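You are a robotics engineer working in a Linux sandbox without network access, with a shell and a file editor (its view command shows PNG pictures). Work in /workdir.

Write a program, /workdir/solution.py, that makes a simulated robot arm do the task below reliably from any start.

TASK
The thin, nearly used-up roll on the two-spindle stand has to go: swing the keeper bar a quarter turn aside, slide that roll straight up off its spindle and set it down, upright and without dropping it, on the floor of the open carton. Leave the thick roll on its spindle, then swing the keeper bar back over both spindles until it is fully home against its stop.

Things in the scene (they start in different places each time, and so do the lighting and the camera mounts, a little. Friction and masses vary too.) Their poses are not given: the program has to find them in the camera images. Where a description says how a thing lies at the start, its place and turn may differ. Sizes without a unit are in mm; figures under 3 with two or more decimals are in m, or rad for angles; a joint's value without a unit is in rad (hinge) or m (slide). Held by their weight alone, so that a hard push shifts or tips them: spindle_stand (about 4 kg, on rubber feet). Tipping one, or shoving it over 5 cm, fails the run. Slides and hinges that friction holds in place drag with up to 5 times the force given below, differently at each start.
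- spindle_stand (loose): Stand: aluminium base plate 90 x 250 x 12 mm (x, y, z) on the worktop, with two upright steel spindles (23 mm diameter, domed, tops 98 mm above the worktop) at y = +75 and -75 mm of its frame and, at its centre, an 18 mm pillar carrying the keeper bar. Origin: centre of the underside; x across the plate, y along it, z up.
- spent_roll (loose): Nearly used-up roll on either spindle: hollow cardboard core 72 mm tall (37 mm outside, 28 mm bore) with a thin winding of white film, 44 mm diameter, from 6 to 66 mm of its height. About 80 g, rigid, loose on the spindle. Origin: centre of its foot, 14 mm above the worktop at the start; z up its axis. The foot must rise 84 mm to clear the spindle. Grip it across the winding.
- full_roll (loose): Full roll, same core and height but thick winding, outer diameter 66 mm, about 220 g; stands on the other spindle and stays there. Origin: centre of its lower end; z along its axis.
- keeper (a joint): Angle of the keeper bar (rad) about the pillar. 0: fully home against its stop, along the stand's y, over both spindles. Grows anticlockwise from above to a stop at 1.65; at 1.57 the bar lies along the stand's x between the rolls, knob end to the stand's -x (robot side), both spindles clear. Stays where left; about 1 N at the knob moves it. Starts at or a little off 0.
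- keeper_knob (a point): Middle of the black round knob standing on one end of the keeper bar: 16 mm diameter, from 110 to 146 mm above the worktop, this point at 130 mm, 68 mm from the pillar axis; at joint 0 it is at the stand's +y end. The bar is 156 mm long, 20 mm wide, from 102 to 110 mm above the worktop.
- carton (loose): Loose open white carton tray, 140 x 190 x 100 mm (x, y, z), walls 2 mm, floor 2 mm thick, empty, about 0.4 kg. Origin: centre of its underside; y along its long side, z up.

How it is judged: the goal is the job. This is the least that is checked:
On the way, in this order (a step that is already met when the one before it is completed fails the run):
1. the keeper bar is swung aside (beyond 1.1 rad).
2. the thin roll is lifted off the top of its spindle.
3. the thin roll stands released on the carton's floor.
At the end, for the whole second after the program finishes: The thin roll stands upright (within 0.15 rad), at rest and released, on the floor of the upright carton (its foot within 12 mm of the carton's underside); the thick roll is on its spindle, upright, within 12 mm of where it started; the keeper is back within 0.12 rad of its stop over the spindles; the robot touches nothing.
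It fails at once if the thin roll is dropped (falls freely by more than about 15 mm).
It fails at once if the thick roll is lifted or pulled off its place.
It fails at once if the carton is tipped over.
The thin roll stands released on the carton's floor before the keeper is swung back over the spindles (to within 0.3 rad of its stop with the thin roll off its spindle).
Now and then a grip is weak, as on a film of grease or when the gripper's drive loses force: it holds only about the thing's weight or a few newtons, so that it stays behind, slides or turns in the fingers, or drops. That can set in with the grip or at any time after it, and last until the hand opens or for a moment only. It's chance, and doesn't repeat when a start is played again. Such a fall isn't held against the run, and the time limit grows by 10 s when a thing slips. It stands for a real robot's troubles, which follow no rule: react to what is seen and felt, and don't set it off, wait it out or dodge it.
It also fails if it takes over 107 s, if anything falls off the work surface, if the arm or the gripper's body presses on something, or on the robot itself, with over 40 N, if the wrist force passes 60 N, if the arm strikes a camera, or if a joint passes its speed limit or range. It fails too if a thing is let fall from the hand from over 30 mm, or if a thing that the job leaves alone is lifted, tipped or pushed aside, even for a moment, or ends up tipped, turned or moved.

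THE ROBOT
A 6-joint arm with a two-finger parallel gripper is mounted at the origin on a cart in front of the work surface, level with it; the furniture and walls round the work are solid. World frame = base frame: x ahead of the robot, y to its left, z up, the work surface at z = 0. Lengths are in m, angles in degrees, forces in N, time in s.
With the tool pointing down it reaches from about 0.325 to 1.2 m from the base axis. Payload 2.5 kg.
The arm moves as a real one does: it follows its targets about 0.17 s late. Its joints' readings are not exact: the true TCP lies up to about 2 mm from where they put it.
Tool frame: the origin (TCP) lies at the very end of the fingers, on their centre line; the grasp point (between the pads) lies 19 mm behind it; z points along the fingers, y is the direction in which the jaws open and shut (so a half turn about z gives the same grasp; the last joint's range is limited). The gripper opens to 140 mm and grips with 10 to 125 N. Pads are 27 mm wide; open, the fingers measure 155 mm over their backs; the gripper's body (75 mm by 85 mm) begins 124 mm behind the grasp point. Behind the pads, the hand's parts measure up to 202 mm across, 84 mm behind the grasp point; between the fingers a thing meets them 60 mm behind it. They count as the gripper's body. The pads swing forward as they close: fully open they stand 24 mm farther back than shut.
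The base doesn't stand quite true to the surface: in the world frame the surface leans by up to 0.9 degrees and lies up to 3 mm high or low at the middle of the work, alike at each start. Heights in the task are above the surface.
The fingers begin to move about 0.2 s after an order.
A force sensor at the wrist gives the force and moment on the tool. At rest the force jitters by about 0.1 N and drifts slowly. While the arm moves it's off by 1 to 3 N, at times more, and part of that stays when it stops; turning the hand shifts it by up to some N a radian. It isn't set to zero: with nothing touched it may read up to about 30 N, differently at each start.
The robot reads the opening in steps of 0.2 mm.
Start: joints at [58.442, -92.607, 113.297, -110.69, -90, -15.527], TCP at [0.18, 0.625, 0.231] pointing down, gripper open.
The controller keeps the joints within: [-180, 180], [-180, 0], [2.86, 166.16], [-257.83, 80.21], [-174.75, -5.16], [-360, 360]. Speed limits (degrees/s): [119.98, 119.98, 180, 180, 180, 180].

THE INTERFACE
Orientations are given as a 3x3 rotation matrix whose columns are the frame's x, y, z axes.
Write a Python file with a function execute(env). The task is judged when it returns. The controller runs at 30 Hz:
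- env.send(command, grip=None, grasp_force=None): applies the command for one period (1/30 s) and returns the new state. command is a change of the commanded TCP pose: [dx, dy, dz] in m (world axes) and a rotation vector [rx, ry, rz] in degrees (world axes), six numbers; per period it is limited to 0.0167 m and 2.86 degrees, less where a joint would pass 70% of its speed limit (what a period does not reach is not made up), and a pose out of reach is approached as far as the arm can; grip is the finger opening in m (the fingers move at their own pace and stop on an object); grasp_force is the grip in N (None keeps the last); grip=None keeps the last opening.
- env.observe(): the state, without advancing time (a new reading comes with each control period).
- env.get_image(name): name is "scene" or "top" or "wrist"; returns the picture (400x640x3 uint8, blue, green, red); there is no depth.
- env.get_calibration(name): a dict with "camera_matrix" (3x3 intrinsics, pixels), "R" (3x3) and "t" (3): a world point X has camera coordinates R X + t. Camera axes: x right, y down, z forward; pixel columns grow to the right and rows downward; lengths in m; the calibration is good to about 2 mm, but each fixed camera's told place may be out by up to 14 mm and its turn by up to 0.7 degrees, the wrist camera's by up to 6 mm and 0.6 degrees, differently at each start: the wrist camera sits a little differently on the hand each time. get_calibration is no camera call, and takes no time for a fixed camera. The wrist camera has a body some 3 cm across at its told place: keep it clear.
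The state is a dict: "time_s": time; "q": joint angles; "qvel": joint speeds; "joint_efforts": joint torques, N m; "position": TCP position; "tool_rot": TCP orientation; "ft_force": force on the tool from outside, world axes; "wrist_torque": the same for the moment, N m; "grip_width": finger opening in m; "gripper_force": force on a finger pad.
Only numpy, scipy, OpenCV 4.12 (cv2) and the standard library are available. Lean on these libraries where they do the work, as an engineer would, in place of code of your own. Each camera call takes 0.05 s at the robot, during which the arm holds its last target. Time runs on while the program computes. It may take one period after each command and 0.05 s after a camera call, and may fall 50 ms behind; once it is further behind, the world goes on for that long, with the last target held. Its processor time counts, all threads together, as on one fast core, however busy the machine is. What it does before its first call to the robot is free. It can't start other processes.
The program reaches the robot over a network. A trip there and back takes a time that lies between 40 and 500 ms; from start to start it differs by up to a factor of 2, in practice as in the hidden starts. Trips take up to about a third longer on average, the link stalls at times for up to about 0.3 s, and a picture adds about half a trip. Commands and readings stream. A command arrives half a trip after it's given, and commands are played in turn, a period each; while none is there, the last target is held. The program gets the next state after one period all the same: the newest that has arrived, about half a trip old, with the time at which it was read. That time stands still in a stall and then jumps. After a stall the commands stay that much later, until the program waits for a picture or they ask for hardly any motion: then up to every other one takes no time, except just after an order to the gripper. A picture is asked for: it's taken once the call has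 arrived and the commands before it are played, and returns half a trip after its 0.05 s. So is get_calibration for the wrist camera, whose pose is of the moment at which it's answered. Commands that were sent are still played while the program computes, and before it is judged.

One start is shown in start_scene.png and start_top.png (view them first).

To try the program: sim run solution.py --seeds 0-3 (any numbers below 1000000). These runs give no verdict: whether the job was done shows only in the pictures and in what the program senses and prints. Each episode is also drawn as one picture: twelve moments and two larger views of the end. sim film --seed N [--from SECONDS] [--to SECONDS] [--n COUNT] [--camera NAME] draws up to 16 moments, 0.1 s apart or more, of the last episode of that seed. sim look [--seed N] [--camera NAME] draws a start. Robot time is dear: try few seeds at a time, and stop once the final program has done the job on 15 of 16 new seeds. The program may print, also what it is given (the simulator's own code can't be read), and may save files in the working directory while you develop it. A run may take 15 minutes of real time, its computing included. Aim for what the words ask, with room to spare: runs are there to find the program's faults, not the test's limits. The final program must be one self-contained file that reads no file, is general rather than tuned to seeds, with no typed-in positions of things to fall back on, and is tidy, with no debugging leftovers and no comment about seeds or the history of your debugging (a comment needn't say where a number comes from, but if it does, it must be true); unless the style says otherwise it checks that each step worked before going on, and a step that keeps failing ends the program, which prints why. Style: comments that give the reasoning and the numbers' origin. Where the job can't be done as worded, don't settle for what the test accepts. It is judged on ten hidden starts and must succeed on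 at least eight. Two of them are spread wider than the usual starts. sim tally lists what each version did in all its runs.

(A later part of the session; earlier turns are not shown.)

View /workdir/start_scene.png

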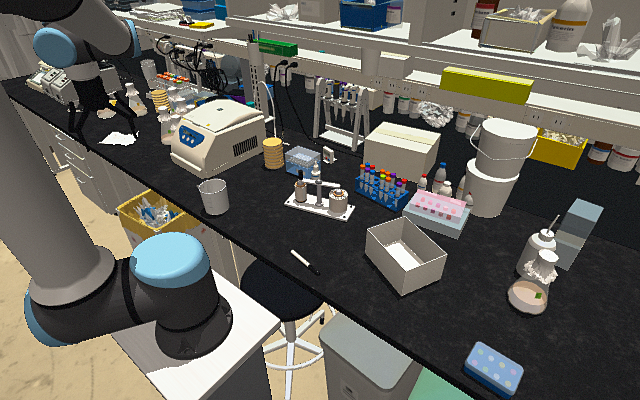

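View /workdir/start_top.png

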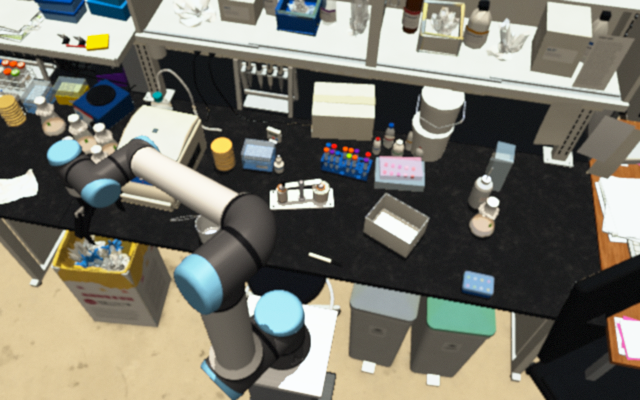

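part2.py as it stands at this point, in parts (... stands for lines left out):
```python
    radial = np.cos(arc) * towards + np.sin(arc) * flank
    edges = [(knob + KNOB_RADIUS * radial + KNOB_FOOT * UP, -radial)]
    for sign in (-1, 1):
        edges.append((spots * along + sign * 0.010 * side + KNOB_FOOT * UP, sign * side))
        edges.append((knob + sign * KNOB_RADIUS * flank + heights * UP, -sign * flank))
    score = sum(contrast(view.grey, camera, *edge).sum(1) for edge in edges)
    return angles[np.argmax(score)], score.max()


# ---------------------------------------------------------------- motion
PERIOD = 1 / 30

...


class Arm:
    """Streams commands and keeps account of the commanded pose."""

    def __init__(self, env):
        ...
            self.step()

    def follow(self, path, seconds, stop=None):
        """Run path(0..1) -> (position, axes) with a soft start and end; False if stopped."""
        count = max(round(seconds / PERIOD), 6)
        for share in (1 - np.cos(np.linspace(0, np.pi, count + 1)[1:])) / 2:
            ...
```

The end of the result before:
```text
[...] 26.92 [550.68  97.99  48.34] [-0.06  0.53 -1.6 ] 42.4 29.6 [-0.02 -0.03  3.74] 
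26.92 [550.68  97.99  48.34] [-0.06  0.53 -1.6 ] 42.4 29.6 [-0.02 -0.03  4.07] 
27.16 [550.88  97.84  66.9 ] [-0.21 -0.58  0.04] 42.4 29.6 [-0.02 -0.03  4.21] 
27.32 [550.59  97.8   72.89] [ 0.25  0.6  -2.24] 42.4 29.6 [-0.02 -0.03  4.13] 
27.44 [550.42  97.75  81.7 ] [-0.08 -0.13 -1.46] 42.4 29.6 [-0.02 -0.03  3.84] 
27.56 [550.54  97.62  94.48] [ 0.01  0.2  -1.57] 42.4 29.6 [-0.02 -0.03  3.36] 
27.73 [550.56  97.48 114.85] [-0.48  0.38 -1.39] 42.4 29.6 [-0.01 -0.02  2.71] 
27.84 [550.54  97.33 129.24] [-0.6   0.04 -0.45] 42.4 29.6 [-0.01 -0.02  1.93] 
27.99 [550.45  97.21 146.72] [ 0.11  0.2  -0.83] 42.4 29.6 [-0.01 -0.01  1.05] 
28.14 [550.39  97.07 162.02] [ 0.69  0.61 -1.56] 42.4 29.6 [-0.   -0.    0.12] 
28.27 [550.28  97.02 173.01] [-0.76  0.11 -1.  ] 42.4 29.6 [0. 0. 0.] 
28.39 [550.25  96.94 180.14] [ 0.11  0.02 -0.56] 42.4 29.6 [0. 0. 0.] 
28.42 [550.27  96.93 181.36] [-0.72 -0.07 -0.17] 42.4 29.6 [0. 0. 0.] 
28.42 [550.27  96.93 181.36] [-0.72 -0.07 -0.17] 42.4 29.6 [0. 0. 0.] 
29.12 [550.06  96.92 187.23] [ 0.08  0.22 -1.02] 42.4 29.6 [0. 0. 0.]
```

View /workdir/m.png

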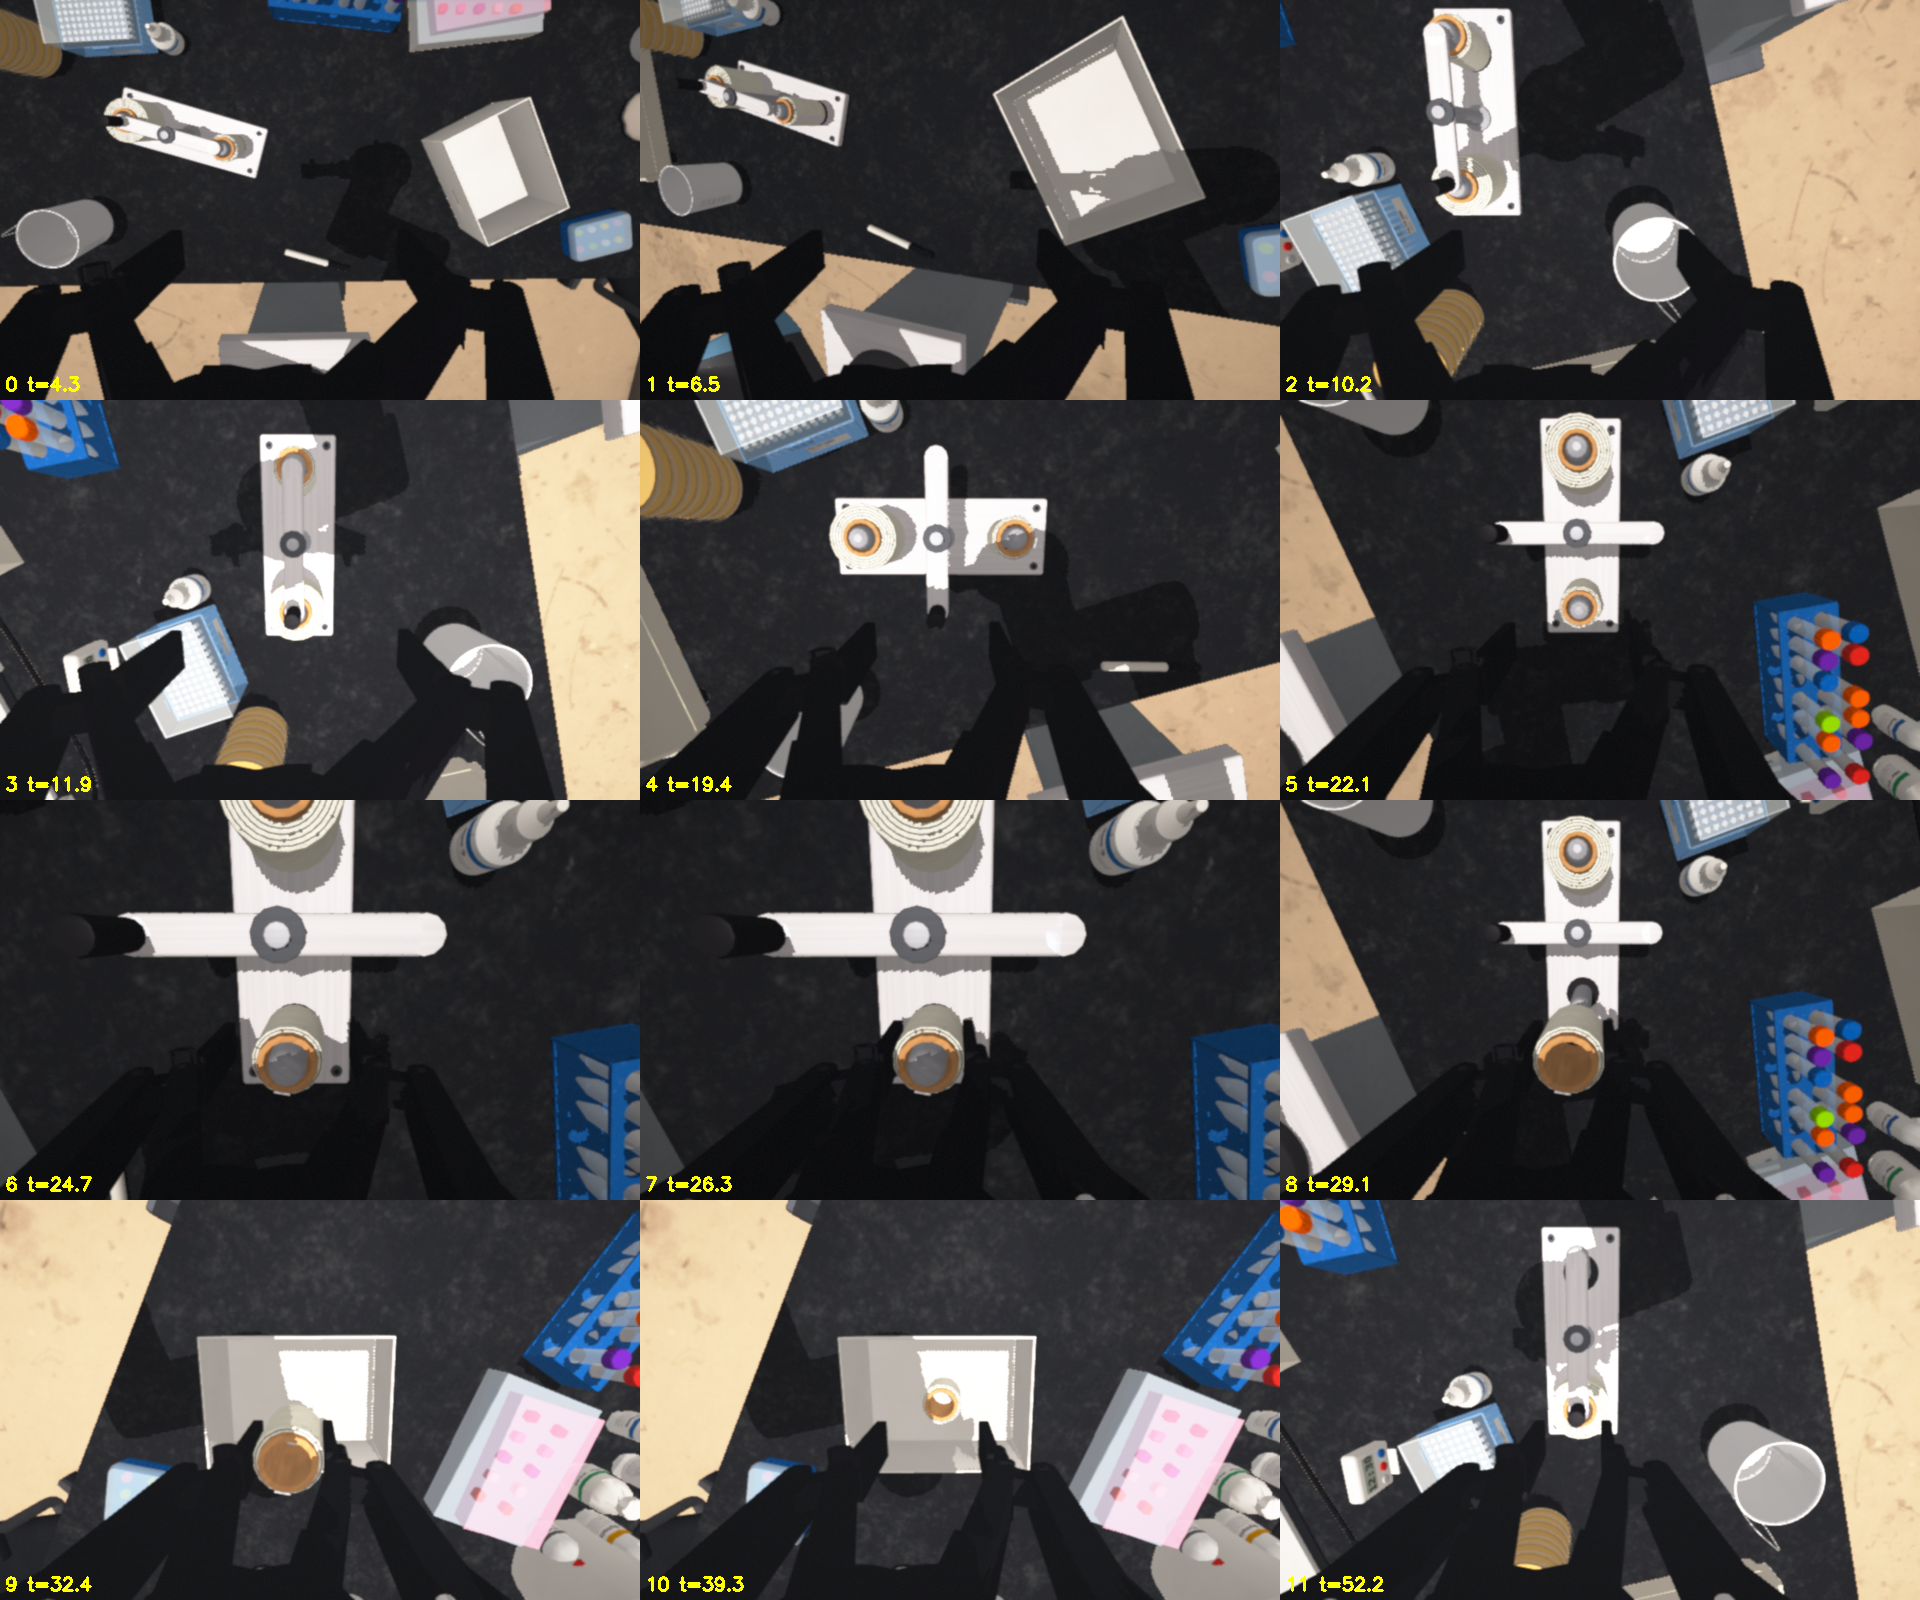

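```bash
cd /workdir; python3 - <<'E'
s=open('part1.py').read()
s=s.replace('''import cv2
import numpy as np
from scipy.optimize import least_squares
''','''"""Move the spent roll from the two-spindle stand into the carton.

1. Find the stand and the carton in wrist pictures, fitting the error of the
   camera's mount along with their poses.
2. Cage the keeper's knob between the fingers and swing it aside.
3. Lift the thin roll off its spindle and set it on the carton's floor by touch.
   If it slips, measure how it is held; if it falls, find it and pick it up again.
4. Swing the keeper back until its stop is felt.

Lengths are in metres, angles in radians, forces in newtons.
"""
from collections import namedtuple

import cv2
import numpy as np
from scipy.optimize import least_squares, minimize
''')
s=s.replace("# ---------------------------------------------------------------- geometry (m)","# ---------------------------------------------------------------- geometry")
s=s.replace("SPINDLE_Y = 0.075\n","SPINDLE_Y, SPINDLE_TOP = 0.075, 0.098\nBAR_HALF = (0.010, 0.078)\nKEEPER_ASIDE = 1.57\n")
s=s.replace("PAD_BACK = 0.019  # grasp point behind the TCP\n","")
s=s.replace('''UP = np.array([0.0, 0.0, 1.0])
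''','''UP = np.array([0.0, 0.0, 1.0])

Roll = namedtuple("Roll", "centre axis")  # the axis points from the foot to the top
''')
s=s.replace('''        self.image = image
''','')
s=s.replace('''        # The cardboard cores are orange; as a ratio this changes little in shadow.
        self.orange = 255 * (red - blue) / (red + 30)
''','''        # 0 on the dark worktop, 1 on white things even in shadow.
        worktop = np.percentile(self.grey[:200], 30)
        self.bright = np.clip((self.grey - float(worktop) - 20) / 45, 0, 1)
        # 1 on the cardboard cores: this ratio is about 0.5 on them, lit or not, and 0.1 on white.
        self.orange = np.clip(((red - blue) / (red + 30) - 0.22) / 0.14, 0, 1)
        self.keeper = 0.0  # the keeper's angle in this picture, as far as known
''')
a=s.index("def brightness_mask");b=s.index("def rectangle_candidates")
s=s[:a]+s[b:]
s=s.replace("brightness_mask(view.grey)","view.bright")
s=s.replace('''def unobstructed(points, eye):
        """Stand points whose line of sight misses the rolls (either may be the thick one)."""
        free = np.ones(len(points), bool)
        for z in np.linspace(ROLL_FOOT, KNOB_FOOT, 6):
            on_ray = points + (eye - points) * (z - points[:, 2:]) / (eye[2] - points[:, 2:])
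            apart = np.hypot(on_ray[:, 0], abs(on_ray[:, 1]) - SPINDLE_Y)
            radius = THICK_RADIUS + 0.003 if z < 0.1 else 0.014
            free &= (apart > radius) | (points[:, 2] > z)
        return free
''','''def unobstructed(points, eye, keeper):
        """Stand points not hidden by the bar or the rolls (either may be the thick one)."""
        def on_ray(z):
            return points + (eye - points) * (z - points[:, 2:]) / (eye[2] - points[:, 2:])

        hidden = np.all(abs(on_ray(KNOB_FOOT) @ rot_z(keeper))[:, :2] < np.add(BAR_HALF, 0.006), 1)
        for z in ROLL_FOOT + np.linspace(*WINDING, 4):
            x, y, _ = on_ray(z).T
            hidden |= np.hypot(x, abs(y) - SPINDLE_Y) < THICK_RADIUS + 0.003
        return ~hidden | (points[:, 2] > KNOB_FOOT)
''')
s=s.replace("self.unobstructed(points, camera.place)","self.unobstructed(points, camera.place, view.keeper)")
s=s.replace("(0.3 * reach)","(0.4 * reach)").replace("(7, 3, 2))","(10, 5, 3, 2))")
s=s.replace('''    def camera_in(self''','''    def local(self, body, points):
        axes, origin = self.frame(self.x[body])
        return (points - origin) @ axes

    def camera_in(self''')
s=s.replace('''        """Take in one more picture of these bodies and fit everything again."""
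        self.views += [(body, view) for body in bodies]
        shares = self.fit(self.views, np.arange(len(self.x)), (10, 5, 3, 2))
        return min(shares[-len(bodies):])
''','''        """Fit everything again with one more picture; leave it out if it does not agree."""
        before = self.x.copy()
        pairs = self.views + [(body, view) for body in bodies]
        if min(self.fit(pairs, np.arange(len(self.x)), (10, 5, 3, 2))) < GOOD_SHARE:
            self.x = before
            return False
        self.views = pairs
        return True
''')
s=s.replace('''EDGE_SIGMA = 1.0
''','''EDGE_SIGMA = 1.0
GOOD_SHARE = 0.65  # of a body's visible edges met in the picture; a right fit meets about 0.95
''')
open('part1.py','w').write(s)

s=open('part2.py').read()
head=s[:s.index("# ---------------------------------------------------------------- motion")]
head=head.replace("    return angles[np.argmax(score)], score.max()","    return angles[np.argmax(score)]").replace("sign * 0.010 * side","sign * BAR_HALF[0] * side")
head+='''def thickness_evidence(scene, view, side):
    """Median strength of circular edges outside a thin winding: high only for the thick roll."""
    camera = scene.camera_in(STAND, view)
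    centre = [0, side * SPINDLE_Y, ROLL_FOOT + WINDING[1]]
    drops = [abs(contrast(view.grey, camera, *circle(centre, radius, 48), gap=0.0007))
             for radius in np.arange(THIN_RADIUS + 0.005, THICK_RADIUS + 0.002, 0.0005)]
    return np.median(np.max(drops, 0))


# ---------------------------------------------------------------- the loose roll in pictures
class RollMatcher:
    """Compares drawings of the thin roll with a window of a picture."""

    ZOOM = 3  # drawn finer than the picture, to resolve fractions of a pixel
    NOTHING, CORE, FILM, BORE = range(4)
    RIM = circle([0, 0, 0], 1.0, 24)[0][:, :2]

    def __init__(self, camera, view, around, reach):
        self.camera = camera
        half = int(camera.matrix[0, 0] * reach / np.linalg.norm(around - camera.place))
        self.corner = camera.project(around) - half
        size = 2 * half * self.ZOOM
        window = np.c_[np.eye(2) / self.ZOOM, self.corner]
        self.orange, bright = (
            cv2.warpAffine(c, window, (size, size), flags=cv2.INTER_LINEAR | cv2.WARP_INVERSE_MAP)
            for c in (view.orange, view.bright))
        self.white = bright * (1 - self.orange)

    def draw(self, roll):
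        """Label picture, painted from the far end to the near one."""
        beyond = (self.camera.place - roll.centre) @ roll.axis
        axis = roll.axis * np.copysign(1, beyond)
        first = unit(np.cross(axis, [0.6, 0.7, 0.4]))
        rim = self.RIM @ np.array([first, np.cross(axis, first)])
        end, film = ROLL_HEIGHT / 2, ROLL_HEIGHT / 2 - WINDING[0]
        parts = [(self.CORE, CORE_RADIUS, -end, end), (self.FILM, THIN_RADIUS, -film, film)]
        if abs(beyond) > film:
            parts += [(self.CORE, CORE_RADIUS, film, end), (self.BORE, BORE_RADIUS, end, end)]
        labels = np.zeros(self.orange.shape, np.uint8)
        for label, radius, *heights in parts:
            points = np.vstack([roll.centre + h * axis + radius * rim for h in heights])
            pixels = (self.camera.project(points) - self.corner) * self.ZOOM * 16
            cv2.fillConvexPoly(labels, cv2.convexHull(pixels.astype(np.int32)), label, shift=4)
        return labels

    def cost(self, roll, film_weight):
        """Pixels that disagree, less a constant. The bore may show core, spindle or floor."""
        labels = self.draw(roll)
        core, film, bore = (labels == k for k in (self.CORE, self.FILM, self.BORE))
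        return (np.sum(1 - 2 * self.orange[core]) - np.sum(self.orange[bore])
                + film_weight * np.sum(1 - self.white[film])) / self.ZOOM ** 2

    def quality(self, roll):
        """Overlap (0..1) of the drawn core with the orange in and close to the drawing."""
        labels = self.draw(roll)
        core = labels == self.CORE
        near = cv2.dilate(labels, np.ones((5 * self.ZOOM,) * 2, np.uint8)) > 0
        stray = self.orange[near & ~core & (labels != self.BORE)].sum()
        return self.orange[core].sum() / max(core.sum() + stray, 1)

    def refine(self, pose_of, start, steps, film_weight=0.3):
        """Best parameters for pose_of(parameters) near `start`, and their cost."""
        simplex = np.vstack([np.zeros(len(steps)), np.eye(len(steps))])
        result = minimize(lambda p: self.cost(pose_of(start + p * steps), film_weight), simplex[0],
                          method="Nelder-Mead",
                          options=dict(initial_simplex=simplex, xatol=0.05, fatol=2, maxfev=70))
        return start + result.x * steps, result.fun


def on_spindle(scene, point):
    x, y, _ = scene.local(STAND, point)
    return np.hypot(x, abs(y) - SPINDLE_Y) < 0.008


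def in_carton(scene, point):
    return np.all(abs(scene.local(CARTON, point)[:2]) < CARTON_HALF)


def resting_roll(scene, x, y, yaw=None):
    """The roll at rest with its centre over (x, y): upright, or lying along `yaw`."""
    axes, ground = scene.frame(np.array([x, y, yaw or 0.0]))
    support = 0.0
    if on_spindle(scene, ground):
        support = ROLL_FOOT
    elif np.all(abs(scene.local(STAND, ground)[:2]) < PLATE_HALF):
        support = PLATE_TOP
    elif in_carton(scene, ground):
        support = CARTON_FLOOR
    if yaw is None:
        return Roll(ground + (support + ROLL_HEIGHT / 2) * UP, axes[:, 2])
    return Roll(ground + (support + THIN_RADIUS) * UP, axes[:, 0])


def is_upright(roll):
    return abs(roll.axis[2]) > 0.7


def fit_resting_roll(scene, view, pixel):
    """Explain an orange patch as the top of an upright roll or an end of a lying one."""
    camera = scene.camera(view)
    top, end = (camera.on_level(pixel, scene.x[HEIGHT] + z) for z in (ROLL_HEIGHT, THIN_RADIUS))
    matcher = RollMatcher(camera, view, (top + end) / 2, 0.10)

    def pose_of(p):
        return resting_roll(scene, *p)

    fits = [matcher.refine(pose_of, top[:2], np.full(2, 0.004))]
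    lying = [np.r_[end[:2] + 0.033 * np.array([np.cos(a), np.sin(a)]), a]
             for a in np.arange(0, 2 * np.pi, np.pi / 12)]
    start = min(lying, key=lambda p: matcher.cost(pose_of(p), 0.3))
    fits.append(matcher.refine(pose_of, start, np.array([0.003, 0.003, 0.12])))
    roll = pose_of(min(fits, key=lambda fit: fit[1])[0])
    return matcher.quality(roll), roll


def spot_roll(scene, view, mask, near, thick_top):
    """The thin roll among the patches of `mask`, nearest to `near` first; None if it is absent."""
    camera = scene.camera(view)
    _, _, stats, centres = cv2.connectedComponentsWithStats(mask.astype(np.uint8))
    # From part of one end (6 x 37 mm) to the whole top (37 mm across) seen much closer.
    area = stats[1:, cv2.CC_STAT_AREA] * (camera.place[2] / camera.matrix[0, 0]) ** 2
    centres = centres[1:][(area > 60e-6) & (area < 2500e-6)]
    places = camera.on_level(centres, thick_top[2])
    patches = [(np.linalg.norm((place - near)[:2]), tuple(pixel))
               for place, pixel in zip(places, centres)
               if np.linalg.norm(place - thick_top) > 0.025]
    for _, pixel in sorted(patches)[:4]:
        quality, roll = fit_resting_roll(scene, view, pixel)
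        if quality > 0.45:
            return roll
    return None


# ---------------------------------------------------------------- planning a move of the roll
GRASP_DEPTH = 0.011  # roll's centre behind the TCP: the pads then lie wholly on the winding
RELEASE_WIDTH = 0.062  # 9 mm to either side of the thin roll
TRAVEL_HEIGHT = 0.19   # of the TCP: a held roll then passes about 20 mm over the knob
SHELF_X, SHELF_Z = 0.75, 0.53  # overhanging shelf, triangulated from the fixed cameras, less 20 mm
WRIST_BACK = 0.37      # about where the wrist's centre lies behind the TCP

Plan = namedtuple("Plan", "grasp_axes place_axes destination")


def down(heading):
    """Tool pointing down, with its x axis (the camera's side) at this heading."""
    return rot_z(heading) @ np.diag([1.0, -1.0, -1.0])


def turn_between(first, second):
    return Rotation.from_matrix(second @ first.T).as_rotvec()


def turn_onto(source, target):
    """Rotation vector of the shortest turn that takes one unit vector to another."""
    pivot = np.cross(source, target)
    sine = np.linalg.norm(pivot)
    return pivot * np.arctan2(sine, source @ target) / max(sine, 1e-12)


def tilt_and_heading(axes):
    """Split a tool orientation into rot(tilt) @ down(heading)."""
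    tilt = turn_onto(-UP, axes[:, 2])
    level = rot(-tilt) @ axes[:, 0]
    return tilt, np.arctan2(level[1], level[0])


def hand_points(width, camera_place):
    """Points on the hand in the tool frame: sections (z, half x, half y) after its given sizes."""
    sections = np.array([
        (-0.003, 0.0135, width / 2 + 0.008), (-0.045, 0.0135, width / 2 + 0.012),
        (-0.070, 0.019, width / 2 + 0.035), (-0.103, 0.019, 0.065 + 0.26 * width),
        (-0.142, 0.019, 0.065), (-0.143, 0.0375, 0.065), (-0.250, 0.045, 0.045)])[::-1]
    points = [camera_place + 0.025 * np.vstack([np.eye(3), -np.eye(3)])]
    for z in np.arange(-0.003, -0.25, -0.007):
        half_x, half_y = (np.interp(z, sections[:, 0], sections[:, k]) for k in (1, 2))
        # Up to the palm there is nothing between the fingers.
        ys = (-1, 1) if z > -0.075 else np.linspace(-1, 1, 7)
        points.append([(i * half_x, j * half_y, z) for i in (-1, 0, 1) for j in ys])
    return np.vstack(points)


def box_distance(points, half):
    """Distance from points to a box about the origin, negative inside."""
    beyond = abs(points) - half
    return np.linalg.norm(np.maximum(beyond, 0), axis=-1) + np.minimum(beyond.max(-1), 0)


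class Planner:
    """Chooses a grasp and a set-down that keep the hand clear of everything known."""

    MARGIN = 0.003
    CLUTTER_HEIGHT = 0.13  # assumed of whatever else stands in the work area

    def __init__(self, scene, overview):
        self.scene = scene
        self.hand = hand_points(RELEASE_WIDTH, scene.mount_place)
        # Whatever is not dark worktop in the first picture, bar the stand and carton, is clutter.
        camera = scene.camera(overview)
        taken = np.maximum(overview.bright, overview.orange)
        for body, half, height in ((STAND, PLATE_HALF, KNOB_TOP), (CARTON, CARTON_HALF, CARTON_HEIGHT)):
            corners = [(i * (half[0] + 0.008), j * (half[1] + 0.008), z)
                       for i in (-1, 1) for j in (-1, 1) for z in (0, height)]
            pixels = camera.project(scene.point(body, corners)).astype(np.int32)
            cv2.fillConvexPoly(taken, cv2.convexHull(pixels), 0)
        self.map = LevelMap(camera, taken, scene.x[HEIGHT], camera.place[:2], (0.35, 0.65), 0.004)
        free = self.map.values < 0.5
        # Slim things, such as a pen, lie flat.
        slim = cv2.morphologyEx(free.astype(np.uint8), cv2.MORPH_CLOSE, np.ones((6, 6), np.uint8))
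        self.to_clutter, self.to_tall = (
            self.map.cell * cv2.distanceTransform(m.astype(np.uint8), cv2.DIST_L2, 5) for m in (free, slim))
        self.seen = clear_of_fingers(camera.project(self.map.points))

    def fixture_distance(self, points):
        """Distance from points to the carton's walls and the stand with its keeper aside."""
        p = self.scene.local(CARTON, points)
        walls = np.hypot(box_distance(p[..., :2], np.subtract(CARTON_HALF, 0.001)),
                         np.maximum(p[..., 2] - CARTON_HEIGHT, 0)) - 0.001
        p = self.scene.local(STAND, points)
        boxes = [((0, 0, 0), (*PLATE_HALF, PLATE_TOP)),
                 ((0, 0, 0), (HUB_RADIUS, HUB_RADIUS, HUB_TOP)),
                 ((0, 0, 0.106), (BAR_HALF[1], BAR_HALF[0], 0.004)),
                 ((-KNOB_ARM, 0, 0.128), (KNOB_RADIUS, KNOB_RADIUS, 0.018)),
                 ((0, self.thin_side * SPINDLE_Y, 0), (0.012, 0.012, SPINDLE_TOP)),
                 ((0, -self.thin_side * SPINDLE_Y, 0), (0.038, 0.038, SPINDLE_TOP))]
        return np.min([walls] + [box_distance(p - centre, half) for centre, half in boxes], 0)

    def clearance(self, centre, axes):
        """Least room round the open hand on its way straight down to a roll's centre."""
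        position = centre + GRASP_DEPTH * axes[:, 2]
        wrist = position - WRIST_BACK * axes[:, 2]
        # The wrist must stay in reach, and its housing (about 0.1 m) short of the shelf.
        under_shelf = wrist[2] - position[2] + TRAVEL_HEIGHT + 0.1 > SHELF_Z
        if np.hypot(*wrist[:2]) < 0.33 or wrist[0] > (SHELF_X - 0.08 if under_shelf else SHELF_X):
            return -1.0
        points = position + self.hand @ axes.T
        points = (points + np.arange(0, 0.12, 0.008)[:, None, None] * UP).reshape(-1, 3)
        points = points[points[:, 2] < KNOB_TOP + 0.03]
        cells = ((points[:, :2] - self.map.corner) / self.map.cell).astype(int)
        i, j = np.clip(cells, 0, np.subtract(self.to_tall.shape, 1)).T
        return min(self.fixture_distance(points).min(),
                   np.maximum(self.to_tall[i, j], points[:, 2] - self.CLUTTER_HEIGHT).min(),
                   np.maximum(self.to_clutter[i, j], points[:, 2] - 0.02).min())

    def free_spots(self, count=4):
        """The roomiest places on the worktop."""
        room = np.minimum(self.to_clutter, self.fixture_distance(self.map.points + 0.01 * UP))
        room[~self.seen | (box_distance(self.scene.local(CARTON, self.map.points)[..., :2], CARTON_HALF) < 0)] = 0
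        for _ in range(count):
            best = np.unravel_index(np.argmax(room), room.shape)
            if room[best] < 0.045:
                return
            spot = self.map.points[best]
            room[np.linalg.norm(self.map.points - spot, axis=-1) < 0.06] = 0
            yield spot[:2]

    def grasps(self, roll, heading, tilts):
        """Free grasps across the winding; the roomiest first and, among equals, the least turn."""
        if is_upright(roll):
            options = [rot(turn_onto(UP, roll.axis)) @ down(h) for h in np.arange(-12, 12) * np.pi / 12]
        else:
            # The hand leans towards the roll's top, so that it is still above once that is up.
            along = np.arctan2(roll.axis[1], roll.axis[0])
            options = [rot(tilt * np.cross(UP, roll.axis)) @ down(along + half_turn)
                       for tilt in tilts for half_turn in (0, np.pi)]
        return self.ranked([(roll.centre, axes, None) for axes in options], heading)

    def ranked(self, options, heading):
        """The free ones among (centre, axes, extra), best first."""
        scored = []
        for centre, axes, extra in options:
            room = self.clearance(centre, axes)
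            if room > self.MARGIN:
                turn = abs(wrap(tilt_and_heading(axes)[1] - heading))
                scored.append((min(room, 0.015) - 0.002 * turn, axes, extra))
        return [option[1:] for option in sorted(scored, key=lambda option: -option[0])]

    def place(self, roll, axes, spots, headings, upright=True):
        """Plan to set the roll, grasped with `axes`, down on the first of `spots` that is free."""
        for spot in spots:
            options = []
            for heading in headings:
                if upright:
                    destination = resting_roll(self.scene, *spot)
                    level = rot(turn_onto(roll.axis, UP)) @ axes
                    turn = rot(turn_onto(UP, destination.axis)) @ rot_z(heading - tilt_and_heading(level)[1])
                    options.append((destination.centre, turn @ level, destination))
                else:
                    destination = resting_roll(self.scene, *spot, heading)
                    # Worth it only where it can then be grasped aslant.
                    if self.grasps(destination, heading, [np.pi / 4]):
                        turn = rot_z(heading - np.arctan2(roll.axis[1], roll.axis[0]))
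                        options.append((destination.centre, turn @ axes, destination))
            for place_axes, destination in self.ranked(options, tilt_and_heading(axes)[1]):
                return Plan(axes, place_axes, destination)
        return None

    def plan(self, roll, heading):
        """One move that takes the roll to the carton, or a step nearer to standing there."""
        scene = self.scene
        # In the carton the jaws open along its length, the only way the knuckles have room.
        lengthwise = scene.x[CARTON][2] + np.array([0, np.pi])
        if is_upright(roll):
            if on_spindle(scene, roll.centre):
                # Jaws across the plate, well clear of the bar; the camera towards the pillar.
                grasps = [(scene.frame(scene.x[STAND])[0] @ down(-self.thin_side * np.pi / 2), None)]
            else:
                grasps = self.grasps(roll, heading, [])
            for axes, _ in grasps[:1]:
                return self.place(roll, axes, [scene.x[CARTON][:2]], lengthwise)
            return None
        # A lying roll is stood up by a quarter turn of the hand, shared between grasp and set-down.
        # With the hand aslant it fits into the carton only near a long wall.
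        by_wall = [scene.point(CARTON, [x, 0, 0])[:2] for x in (-0.036, 0.036)]
        spots, all_round = list(self.free_spots()), np.arange(-4, 4) * np.pi / 4
        aslant = self.grasps(roll, heading, np.radians([55, 45]))
        for places, headings in ((by_wall, lengthwise), (spots, all_round)):
            for axes, _ in aslant:
                plan = self.place(roll, axes, places, headings)
                if plan:
                    return plan
        # No room to grasp it aslant: first lay it somewhere that has.
        for axes, _ in self.grasps(roll, heading, np.radians([0, -20, 20]))[:1]:
            return self.place(roll, axes, spots, all_round, upright=False)
        return None


'''
open('part2.py','w').write(head)
E
cat > part3.py <<'E'
# ---------------------------------------------------------------- motion
PERIOD = 1 / 30


class Arm:
    """Streams commands and keeps account of the commanded pose."""

    def __init__(self, env):
        self.env = env
        self.state = env.observe()
        self.position, self.axes = self.state["position"].copy(), self.state["tool_rot"].copy()
        self.heading = tilt_and_heading(self.axes)[1]  # not wrapped: it follows the last joint

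    def step(self, position=None, axes=None, **grip):
        position = self.position if position is None else position
        axes = self.axes if axes is None else axes
        command = np.r_[position - self.position, np.degrees(turn_between(self.axes, axes))]
        self.position, self.axes = np.array(position, float), axes
        self.heading += wrap(tilt_and_heading(axes)[1] - self.heading)
        self.state = self.env.send(command, **grip)

    def follow(self, path, seconds, stop=None):
        """Run path(0..1) -> (position, axes) with a soft start and end; False if stopped."""
        count = max(round(seconds / PERIOD), 6)
        for share in (1 - np.cos(np.linspace(0, np.pi, count + 1)[1:])) / 2:
            self.step(*path(share))
            if stop and stop():
                return False
        return True

    def move(self, position, axes=None, speed=0.22, stop=None):
        """Move in a straight line. Speeds are means; the peaks stay inside the controller's limits."""
        start, start_heading = self.position, self.heading
        start_tilt = tilt_and_heading(self.axes)[0]
        tilt, heading = tilt_and_heading(self.axes if axes is None else axes)
        swing = wrap(heading - start_heading)
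        if abs(swing) > 0.5 and abs(start_heading + swing) > 4.0:
            swing -= np.copysign(2 * np.pi, swing)  # the long way, to spare the last joint's range
        distance = np.linalg.norm(position - start)
        turn = np.hypot(swing, 1.4 * np.linalg.norm(tilt - start_tilt))
        seconds = max(distance / speed, turn / 0.95, 2.0 * np.sqrt(distance))

        def path(s):
            return (start + s * (position - start),
                    rot(start_tilt + s * (tilt - start_tilt)) @ down(start_heading + s * swing))

        return self.follow(path, seconds, stop)

    def settle(self):
        """Wait until the arm is at rest on its target."""
        for attempt in range(2):
            still = 0
            while still < 30:
                time = self.state["time_s"]
                self.step()
                if max(abs(self.state["qvel"])) > 0.6:
                    still = 0
                    continue
                # The allowance is for the arm's give: it yields about 1 mm to 25 N.
                if (np.linalg.norm(self.state["position"] - self.position) < 0.0012
                        and np.linalg.norm(turn_between(self.state["tool_rot"], self.axes)) < 0.005):
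                    return
                still += self.state["time_s"] > time
            # The controller does not make up motion it had to limit: make it up here.
            if attempt == 0:
                target = self.position, self.axes
                self.position, self.axes = self.state["position"].copy(), self.state["tool_rot"].copy()
                self.move(*target, speed=0.08)
        raise Failure("the arm does not reach its target")

    def force(self, count=5):
        readings = []
        for _ in range(count):
            self.step()
            readings.append(self.state["ft_force"])
        return np.mean(readings, 0)

    def order_grip(self, width, force=None):
        self.step(grip=width, grasp_force=force)

    def grip(self, width, force=None):
        """Order an opening, wait until the fingers reach it or stop on something, and return it."""
        before = self.state["grip_width"]
        self.order_grip(width, force)
        widths = []
        for _ in range(75):
            time = self.state["time_s"]
            self.step()
            if self.state["time_s"] > time:
                widths.append(self.state["grip_width"])
            now = self.state["grip_width"]
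            if abs(now - width) < 0.001 or (
                    abs(now - before) > 0.002 and len(widths) > 4 and np.ptp(widths[-4:]) < 0.0003):
                break
        return self.state["grip_width"]

    def creep(self, path, length, speed, direction, threshold):
        """Advance along path(0..length) until the force along `direction` rises by `threshold`.

        Readings lag the commands by a third of a second or more and contact is
        stiff (12 to 25 N/mm measured), hence the low speeds; on contact the
        target goes straight back to where it was felt. Returns whether it was.
        """
        self.settle()
        rest = self.force()
        for distance in np.r_[np.arange(0, length, speed * PERIOD), [length] * 15]:
            self.step(*path(distance))
            if (self.state["ft_force"] - rest) @ direction > threshold:
                self.step(self.position + direction * max((self.state["position"] - self.position) @ direction, 0))
                return True
        return False

    def look(self):
        self.settle()
        image = self.env.get_image("wrist")
        self.state = self.env.observe()
        return View(image, self.state["position"], self.state["tool_rot"])


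# ---------------------------------------------------------------- the job
# From here the wrist camera sees the whole free part of the bench; the others are in reserve.
OVERVIEWS = np.array([(0.50, -0.03, 0.40), (0.46, -0.22, 0.42), (0.48, 0.18, 0.42)])
KNOB_HEIGHT = 0.121  # of the fingertips beside the knob: 11 mm over the bar
CAGE_WIDTH = 0.020   # 2 mm of play a side, so that the fingers never fight the pivot
KNOB_CLEAR_WIDTH = 0.040
# Some 20 times the roll's weight, yet in a jam the roll slides before the wrist is overloaded.
GRIP_FORCE = 15.0


class LostRoll(Exception):
    """The roll is not, or no longer, in the hand."""


class Job:
    def __init__(self, env):
        self.arm = Arm(env)
        # The camera's told pose, kept relative to the tool; the arm is still at rest.
        told = env.get_calibration("wrist")
        to_tool = self.arm.axes.T
        self.scene = Scene(told["camera_matrix"], to_tool @ told["R"].T,
                           to_tool @ (-told["R"].T @ told["t"] - self.arm.position), OVERVIEWS[0])
        self.overview = self.planner = None

    def run(self):
        self.survey()
        view = self.open_keeper()
        self.move_roll_to_carton(view)
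        self.close_keeper()

    def survey(self):
        arm, scene = self.arm, self.scene
        for position in OVERVIEWS:
            arm.move(position, down(0), speed=0.27)
            view = arm.look()
            if (all(scene.detect(body, view) > GOOD_SHARE for body in (STAND, CARTON))
                    and scene.add(view, [STAND, CARTON])):
                break
        else:
            raise Failure("the stand and the carton were not found")
        self.overview = view
        # A second picture from over the carton, tilted towards the stand, settles the heights.
        # The tilt is sideways: leaning outwards would put the wrist under the shelf.
        axes = rot([np.copysign(0.35, scene.x[STAND][1] - scene.x[CARTON][1]), 0, 0]) @ down(0)
        arm.move(np.r_[scene.x[CARTON][:2], 0.47] - axes @ scene.mount_place, axes)
        view = arm.look()
        if not (scene.add(view, [CARTON, STAND]) or scene.add(view, [CARTON])):
            raise Failure("the carton is not where the first picture put it")

    # ------------------------------------------------------------ keeper
    def knob_pose(self, angle, height=KNOB_HEIGHT, lead=0.0):
        """Hand at the knob, jaws along its path and camera over the pillar; `lead` is anticlockwise."""
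        axes, origin = self.scene.frame(self.scene.x[STAND])
        return origin + axes @ rot_z(angle) @ [-lead, KNOB_ARM, height], axes @ down(angle - np.pi / 2)

    def look_at_keeper(self, expected):
        """Look from over the knob, refine the stand's pose and measure the keeper's angle."""
        for height in (TRAVEL_HEIGHT, TRAVEL_HEIGHT + 0.04):
            self.arm.move(*self.knob_pose(expected, height))
            view = self.arm.look()
            view.keeper = expected
            if self.scene.add(view, [STAND]):
                view.keeper = keeper_angle(self.scene, view)
                return view
        raise Failure("the stand is not where it was")

    def swing(self, start, end):
        """Cage the knob and push it from one angle to another; return the hand's lead on it."""
        arm = self.arm
        arm.move(*self.knob_pose(start, KNOB_TOP + 0.015))
        arm.grip(KNOB_CLEAR_WIDTH, 10)
        self.descend(*self.knob_pose(start), "the knob")
        arm.grip(CAGE_WIDTH)
        lead = np.copysign(CAGE_WIDTH / 2 - KNOB_RADIUS, end - start)
        rest = arm.force(3)
        # The keeper drags with 5 N at most, and the sensor is 3 N off while moving.
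        if not arm.follow(lambda s: self.knob_pose(start + s * (end - start), lead=lead * min(1, 5 * s)),
                          0.6 + 1.2 * abs(end - start),
                          stop=lambda: np.linalg.norm(arm.state["ft_force"] - rest) > 14):
            arm.grip(KNOB_CLEAR_WIDTH)
            return None
        return lead

    def leave_knob(self):
        self.arm.settle()
        self.arm.grip(KNOB_CLEAR_WIDTH)
        self.arm.move(self.arm.position + (KNOB_TOP + 0.012 - KNOB_HEIGHT) * UP)

    def open_keeper(self):
        self.arm.order_grip(0.08)
        view = self.look_at_keeper(0.0)
        for _ in range(3):
            self.arm.order_grip(KNOB_CLEAR_WIDTH, 10)
            self.swing(view.keeper, KEEPER_ASIDE)
            self.leave_knob()
            view = self.look_at_keeper(KEEPER_ASIDE)
            if view.keeper > KEEPER_ASIDE - 0.1:
                return view
        raise Failure("the keeper does not swing aside")

    def close_keeper(self):
        arm = self.arm
        arm.order_grip(KNOB_CLEAR_WIDTH, 10)
        view = self.look_at_keeper(KEEPER_ASIDE)
        for _ in range(3):
            # Some 12 N at the knob would tip the stand (40 N x 40 mm / 130 mm), so the swing
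            # ends 2 mm short of the stop and the rest is felt for.
            short = 0.002 / KNOB_ARM
            lead = self.swing(max(view.keeper, short + 0.05), short)
            back = -self.scene.frame(self.scene.x[STAND])[0][:, 0]
            felt = lead is not None and arm.creep(
                lambda d: self.knob_pose(short - d / KNOB_ARM, lead=lead), 0.007, 0.001, back, 1.5)
            self.leave_knob()
            view = self.look_at_keeper(0.0)
            if view.keeper < (0.05 if felt else 0.02):
                return
        raise Failure("the keeper does not go home")

    # ------------------------------------------------------------ roll
    def descend(self, position, axes, what):
        """Go down to a thing with the fingers round it; back off if they land on something."""
        arm = self.arm
        start, rest = arm.position, arm.force(2)
        if not arm.move(position, axes, speed=0.11, stop=lambda: (arm.state["ft_force"] - rest)[2] > 12):
            arm.step(arm.position + 0.015 * UP)
            arm.move(start)
            raise Failure(f"the fingers met something on the way down to {what}")
        arm.settle()

    def move_roll_to_carton(self, view):
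        scene = self.scene
        self.planner = planner = Planner(scene, self.overview)
        planner.thin_side = min((-1, 1), key=lambda side: thickness_evidence(scene, view, side))
        roll = self.roll_on_spindle()
        for _ in range(7):
            plan = planner.plan(roll, self.arm.heading)
            if plan is None and not is_upright(roll):
                roll = Roll(roll.centre, -roll.axis)  # its two ends look alike
                plan = planner.plan(roll, self.arm.heading)
            if plan is None:
                raise Failure("there is no room for the hand where the thin roll lies")
            try:
                width = self.grasp(roll, plan.grasp_axes)
                if width > THIN_RADIUS + THICK_RADIUS and on_spindle(scene, roll.centre):
                    print("that is the thick roll: taking the other one")
                    self.release(0.08)
                    planner.thin_side *= -1
                    roll = self.roll_on_spindle()
                    continue
                self.carry(roll, plan)
                foot = plan.destination.centre - ROLL_HEIGHT / 2 * plan.destination.axis
                expected = plan.destination.centre
            except LostRoll as why:
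                print(f"{why}: looking for it")
                foot = expected = self.arm.state["position"]
            self.release(RELEASE_WIDTH)
            roll = self.find_roll(expected)
            if is_upright(roll) and in_carton(scene, roll.centre):
                return
            # A roll comes down foot first, so its foot is most likely the end nearer that place.
            if not is_upright(roll) and (roll.centre - foot) @ roll.axis < 0:
                roll = Roll(roll.centre, -roll.axis)
        raise Failure("the thin roll could not be stood in the carton")

    def roll_on_spindle(self):
        axes, origin = self.scene.frame(self.scene.x[STAND])
        local = [0, self.planner.thin_side * SPINDLE_Y, ROLL_FOOT + ROLL_HEIGHT / 2]
        return Roll(origin + axes @ local, axes[:, 2])

    def above(self, position, axes):
        """The point at travelling height over a position, along the worktop's normal."""
        normal = self.scene.frame(self.scene.x[STAND])[0][:, 2]
        return position + normal * (TRAVEL_HEIGHT - position[2]), axes

    def grasp(self, roll, axes):
        """Close the fingers on the roll and return their opening."""
        arm = self.arm
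        position = roll.centre + GRASP_DEPTH * axes[:, 2]
        # On the stand, wide enough for the thick roll too, should the two have been mixed up.
        width = 0.078 if on_spindle(self.scene, roll.centre) else RELEASE_WIDTH
        arm.order_grip(width, GRIP_FORCE)
        arm.move(*self.above(position, axes))
        arm.grip(width)
        self.descend(position, axes, "the roll")
        return arm.grip(0.0)

    def release(self, width):
        self.arm.grip(width)
        self.arm.move(*self.above(self.arm.position, self.arm.axes), speed=0.15)

    def empty_handed(self):
        """The fingers have closed past the core's 37 mm."""
        return self.arm.state["grip_width"] < 0.032

    def carry_to(self, position, axes, speed):
        if not self.arm.move(position, axes, speed, stop=self.empty_handed):
            raise LostRoll("the roll left the fingers")

    def measure_hold(self, held):
        """The roll's pose in the tool frame, from a picture.

        Between flat pads it can only slide, which it does downwards, and turn
        about the line joining them.
        """
        view = self.arm.look()
        if self.empty_handed():
            raise LostRoll("the roll left the fingers")
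        camera = self.scene.camera(View.at_origin())
        downward = -view.tool_rot[2] * [1, 0, 1]
        pivot = np.array([0, 0, -0.019])

        def pose_of(p):
            turn = rot([0, p[1], 0])
            return Roll(pivot + turn @ (held.centre + p[0] * downward - pivot), turn @ held.axis)

        matcher = RollMatcher(camera, view, held.centre, 0.075)
        starts = [np.array([slide, turn]) for slide in np.arange(-0.01, 0.041, 0.01) for turn in (0, -0.4, 0.4)]
        start = min(starts, key=lambda p: matcher.cost(pose_of(p), 0))
        found, _ = matcher.refine(pose_of, start, np.array([0.004, 0.1]), film_weight=0)
        print("hold", found * [1e3, 1], matcher.quality(pose_of(found)))
        if matcher.quality(pose_of(found)) < 0.45 or (abs(found[0]) < 0.003 and abs(found[1]) < 0.1):
            return held
        print(f"the roll slid {1000 * found[0]:.0f} mm and turned {found[1]:.2f} rad in the fingers")
        return pose_of(found)

    def carry(self, roll, plan):
        """Lift the grasped roll, take it to its destination and lower it until it touches."""
        arm, axes = self.arm, plan.grasp_axes
        if self.empty_handed():
            raise LostRoll("the fingers missed the roll")
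        held = Roll(np.array([0, 0, -GRASP_DEPTH]), axes.T @ roll.axis)
        self.carry_to(*self.above(arm.position, axes), speed=0.08)
        held = self.measure_hold(held)
        sag = max(held.centre[2] + GRASP_DEPTH, 0) * UP  # a roll that hangs lower is carried higher

        def place_pose(gap):
            level = rot(turn_onto(plan.place_axes @ held.axis, plan.destination.axis)) @ plan.place_axes
            return plan.destination.centre + gap * UP - level @ held.centre, level

        if sag.any():
            self.carry_to(arm.position + sag, axes, speed=0.08)
        position, axes = self.above(*place_pose(0))
        self.carry_to(position + sag, axes, speed=0.2)
        held = self.measure_hold(held)
        self.carry_to(*place_pose(0.012), speed=0.11)
        held = self.measure_hold(held)
        # Pictures place the floor to about 2 mm; the rest is felt for.
        self.carry_to(*place_pose(0.004), speed=0.03)
        felt = arm.creep(lambda d: place_pose(0.004 - d), 0.010, 0.002, UP, 1.5)
        print("touch", felt, (arm.position - place_pose(0)[0]) * 1e3)
        if not felt:
            print("no touch felt 6 mm below the expected floor: the roll is sliding in a weak grip")

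    def look_for_roll(self, near):
        """Look straight down at a place; the thin roll if it is in the picture, else None."""
        arm, scene = self.arm, self.scene
        axes = down(arm.heading)
        position = np.r_[near[:2] - (axes @ scene.mount_place)[:2], TRAVEL_HEIGHT]
        arm.move(position, axes)
        view = arm.look()
        return spot_roll(scene, view, view.orange > 0.5, near, self.thick_top())

    def thick_top(self):
        return self.scene.point(STAND, [0, -self.planner.thin_side * SPINDLE_Y, ROLL_FOOT + ROLL_HEIGHT])

    def find_roll(self, near):
        arm = self.arm
        for _ in range(3):
            roll = self.look_for_roll(near)
            if roll and np.linalg.norm((roll.centre - near)[:2]) < 0.05:
                return roll
            if roll is None:
                # Repeat the first picture: any new orange in it belongs to the roll.
                arm.order_grip(0.14)
                arm.move(self.overview.position, self.overview.tool_rot)
                view = arm.look()
                old = cv2.dilate(self.overview.orange, np.ones((5, 5), np.uint8)) > 0.3
                roll = spot_roll(self.scene, view, (view.orange > 0.5) & ~old, near, self.thick_top())
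            # Failing that, it may be hidden behind the carton's walls.
            near = roll.centre if roll else self.scene.point(CARTON, np.zeros(3))
        raise Failure("the thin roll is nowhere to be seen")


def execute(env):
    try:
        Job(env).run()
        print("done: the thin roll stands in the carton and the keeper is home")
    except Failure as why:
        print(f"stopped: {why}")
E
python3 - <<'E'
s=open('part3.py').read()
s=s.replace('''        camera = self.scene.camera(View.at_origin())
''','''        camera = self.scene.camera_on_tool()
''')
open('part3.py','w').write(s)
s=open('part1.py').read()
s=s.replace('''    def camera(self, view, x=None):
        x = self.x if x is None else x
        return Camera(self.matrix, view.tool_rot @ rot(x[MOUNT_TURN]) @ self.mount_axes,
                      view.position + view.tool_rot @ (self.mount_place + x[MOUNT_SHIFT]))
''','''    def camera_on_tool(self, x=None):
        x = self.x if x is None else x
        return Camera(self.matrix, rot(x[MOUNT_TURN]) @ self.mount_axes, self.mount_place + x[MOUNT_SHIFT])

    def camera(self, view, x=None):
        mounted = self.camera_on_tool(x)
        return Camera(self.matrix, view.tool_rot @ mounted.axes, view.position + view.tool_rot @ mounted.place)
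''')
open('part1.py','w').write(s)
E
cat part1.py part2.py part3.py > solution.py
cat > t2.py <<'E'
from solution import *
import pickle,time,sys
np.set_printoptions(precision=2,suppress=True,linewidth=160)
r=pickle.load(open('d/r9605465.pkl','rb'))
V=[View(im,s['position'],s['tool_rot']) for n,im,s in r['ims']]
c,s=r['cal'];R=s['tool_rot']
S=Scene(c['camera_matrix'],R.T@c['R'].T,R.T@(-c['R'].T@c['t']-s['position']),(0.5,-0.03))
print(S.detect(STAND,V[0]),S.detect(CARTON,V[0]))
V[4].keeper=1.57
for i,b in [(0,[STAND,CARTON]),(1,[CARTON,STAND]),(3,[STAND]),(4,[STAND]),(2,[STAND]),(11,[STAND])]:
    t=time.process_time()
    print(i,S.add(V[i],b),round(time.process_time()-t,2),S.x[:15]*1e3,S.x[15:])
print([thickness_evidence(S,V[4],s) for s in(-1,1)],[keeper_angle(S,V[i]) for i in (3,4,5,11)])
tt=S.point(STAND,[0,.075,.086])
for i,near in ((5,S.point(STAND,[0,-.075,0])),(10,S.point(CARTON,[0,0,0]))):
    t=time.process_time();ro=spot_roll(S,V[i],V[i].orange>.5,near,tt);print((ro.centre-near)*1e3,ro.axis,time.process_time()-t,RollMatcher(S.camera(V[i]),V[i],ro.centre,.08).quality(ro))
class A:
    state={'grip_width':.04}
J=Job.__new__(Job);J.scene=S;J.arm=A()
for i in (7,8,9):
    t=time.process_time();J.arm.look=lambda:V[i];J.measure_hold(Roll(np.array([0,0,-.011]),-UP));print(time.process_time()-t)
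t=time.process_time();P=Planner(S,V[0]);P.thin_side=-1;J.planner=P;print(P.plan(J.roll_on_spindle(),0),time.process_time()-t)
print(list(P.free_spots()))
cv2.imwrite('m.png',cv2.resize(np.vstack([np.clip(P.to_clutter*2000,0,255)[::-1,::-1],np.clip(P.to_tall*2000,0,255)[::-1,::-1]]),None,fx=2,fy=2))
for xy in [(0.5,-0.1),(0.51,-0.345),(0.45,0.1),(0.62,-0.1)]:
  for yaw in (0,.8,1.57,3.14,-1.57):
    t=time.process_time();p=P.plan(resting_roll(S,*xy,yaw),0)
    print(xy,yaw,p and (p.grasp_axes[:,2],p.place_axes[:,2],p.destination.centre,p.destination.axis),round(time.process_time()-t,2))
E
OMP_NUM_THREADS=1 python3 t2.py
```

```text
0.9669421487603306 1.0
0 True 0.05 [    0.      -0.       0.06    -3.92    -1.16     0.       0.06     3.28    10.89   566.13   169.93  -283.     504.6   -342.96 -1086.64] [ 0.13 -0.08  0.89  0.2 ]
1 True 0.09 [   -0.01     0.68     1.25    -7.99    -2.77    -2.57    -2.45     3.97     9.29   564.65   167.17  -280.52   504.14  -347.44 -1083.87] [ 0.19 -0.22  0.8   0.43]
3 True 0.16 [    4.78    -1.48     0.46    -7.72     0.34    -2.67    -1.97     6.95    10.98   571.26   169.53  -280.69   510.46  -345.5  -1084.63] [ 0.18 -0.25  0.54  0.62]
4 True 0.13 [    3.24    -2.97     1.05    -9.7      2.82     0.9     -2.33     4.59     9.71   572.06   169.74  -284.41   509.14  -344.73 -1089.23] [ 0.1  -0.26  0.5   0.59]
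2 True 0.14 [    3.37    -3.6     -0.26   -10.86     2.8      1.23    -1.9      4.51     8.08   572.24   170.06  -284.69   509.16  -345.2  -1089.58] [ 0.23 -0.27  0.57  0.69]
11 True 0.18 [    3.      -2.89    -0.6     -9.36     3.44     0.85    -1.65     5.34    10.68   572.1    169.99  -284.11   509.19  -345.23 -1089.32] [ 0.19 -0.25  0.39  0.78]
[np.float32(8.32373), np.float32(65.518555)] [np.float64(-0.004999999999999921), np.float64(1.5700000000000014), np.float64(1.5750000000000015), np.float64(-0.009999999999999926)]
[-0.32 -1.18 49.99] [-0.01 -0.01  1.  ] 0.07970590999999994 0.8323256158338858
[ 1.44 -1.52 37.99] [-0.01 -0.01  1.  ] 0.07583659100000006 0.7567395188532899
hold [-0.82  0.09] 0.8770346703146865
0.04867829599999984
hold [0.24 0.12] 0.9314647036335788
the roll slid 0 mm and turned 0.12 rad in the fingers
0.06945275000000017
hold [-0.34  0.1 ] 0.9144187700421065
the roll slid -0 mm and turned 0.10 rad in the fingers
0.04188462199999998
Plan(grasp_axes=array([[ 0.28,  0.96,  0.01],
       [ 0.96, -0.28,  0.01],
       [ 0.01,  0.  , -1.  ]]), place_axes=array([[-0.46,  0.89,  0.01],
       [ 0.89,  0.46,  0.01],
       [ 0.01,  0.01, -1.  ]]), destination=Roll(centre=array([ 0.51, -0.35,  0.03]), axis=array([-0.01, -0.01,  1.  ]))) 0.009505961000000118
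[array([ 0.48, -0.1 ]), array([ 0.61, -0.1 ]), array([ 0.54, -0.1 ]), array([ 0.44, -0.15])]
(0.5, -0.1) 0 (array([ 0.,  0., -1.]), array([ 0.,  0., -1.]), array([ 0.48, -0.1 ,  0.02]), array([ 0.71, -0.71, -0.  ])) 0.1
(0.5, -0.1) 0.8 (array([-0.57, -0.59, -0.57]), array([-0.26,  0.51, -0.82]), array([ 0.49, -0.31,  0.03]), array([-0.01, -0.01,  1.  ])) 0.07
(0.5, -0.1) 1.57 (array([-0.  , -0.71, -0.71]), array([-0.32,  0.63, -0.71]), array([ 0.49, -0.31,  0.03]), array([-0.01, -0.01,  1.  ])) 0.08
(0.5, -0.1) 3.14 (array([ 0.,  0., -1.]), array([ 0.,  0., -1.]), array([ 0.48, -0.1 ,  0.02]), array([-0.71, -0.71, -0.01])) 0.13
(0.5, -0.1) -1.57 (array([-0.  ,  0.71, -0.71]), array([-0.33,  0.64, -0.69]), array([ 0.49, -0.31,  0.03]), array([-0.01, -0.01,  1.  ])) 0.08
(0.51, -0.345) 0 None 0.07
(0.51, -0.345) 0.8 None 0.06
(0.51, -0.345) 1.57 (array([ 0.,  0., -1.]), array([ 0.,  0., -1.]), array([ 0.48, -0.1 ,  0.02]), array([-0.  ,  1.  ,  0.01])) 0.1
(0.51, -0.345) 3.14 None 0.06
(0.51, -0.345) -1.57 (array([ 0.,  0., -1.]), array([ 0.,  0., -1.]), array([ 0.48, -0.1 ,  0.02]), array([ 0.  , -1.  , -0.01])) 0.1
(0.45, 0.1) 0 (array([ 0.,  0., -1.]), array([ 0.,  0., -1.]), array([ 0.48, -0.1 ,  0.02]), array([ 0.71, -0.71, -0.  ])) 0.1
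(0.45, 0.1) 0.8 (array([ 0.24,  0.25, -0.94]), array([ 0.24,  0.24, -0.94]), array([ 0.48, -0.1 ,  0.02]), array([0.71, 0.71, 0.01])) 0.11
(0.45, 0.1) 1.57 (array([ 0.  ,  0.34, -0.94]), array([ 0.  ,  0.34, -0.94]), array([ 0.48, -0.1 ,  0.02]), array([-0.  ,  1.  ,  0.01])) 0.12
(0.45, 0.1) 3.14 (array([ 0.,  0., -1.]), array([ 0.,  0., -1.]), array([ 0.48, -0.1 ,  0.02]), array([-0.71, -0.71, -0.01])) 0.11
(0.45, 0.1) -1.57 (array([-0.  ,  0.71, -0.71]), array([-0.33,  0.64, -0.69]), array([ 0.49, -0.31,  0.03]), array([-0.01, -0.01,  1.  ])) 0.08
(0.62, -0.1) 0 (array([ 0.,  0., -1.]), array([ 0.,  0., -1.]), array([ 0.48, -0.1 ,  0.02]), array([ 0.71, -0.71, -0.  ])) 0.1
(0.62, -0.1) 0.8 (array([ 0.24,  0.25, -0.94]), array([ 0.24,  0.24, -0.94]), array([ 0.48, -0.1 ,  0.02]), array([0.71, 0.71, 0.01])) 0.09
(0.62, -0.1) 1.57 (array([-0.  , -0.71, -0.71]), array([-0.32,  0.63, -0.71]), array([ 0.49, -0.31,  0.03]), array([-0.01, -0.01,  1.  ])) 0.06
(0.62, -0.1) 3.14 (array([ 0.82, -0.  , -0.57]), array([-0.26,  0.52, -0.81]), array([ 0.49, -0.31,  0.03]), array([-0.01, -0.01,  1.  ])) 0.06
(0.62, -0.1) -1.57 (array([-0.  ,  0.71, -0.71]), array([-0.33,  0.64, -0.69]), array([ 0.49, -0.31,  0.03]), array([-0.01, -0.01,  1.  ])) 0.06
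[ WARN:0@1.797] global loadsave.cpp:1063 imwrite_ Unsupported depth image for selected encoder is fallbacked to CV_8U.
```

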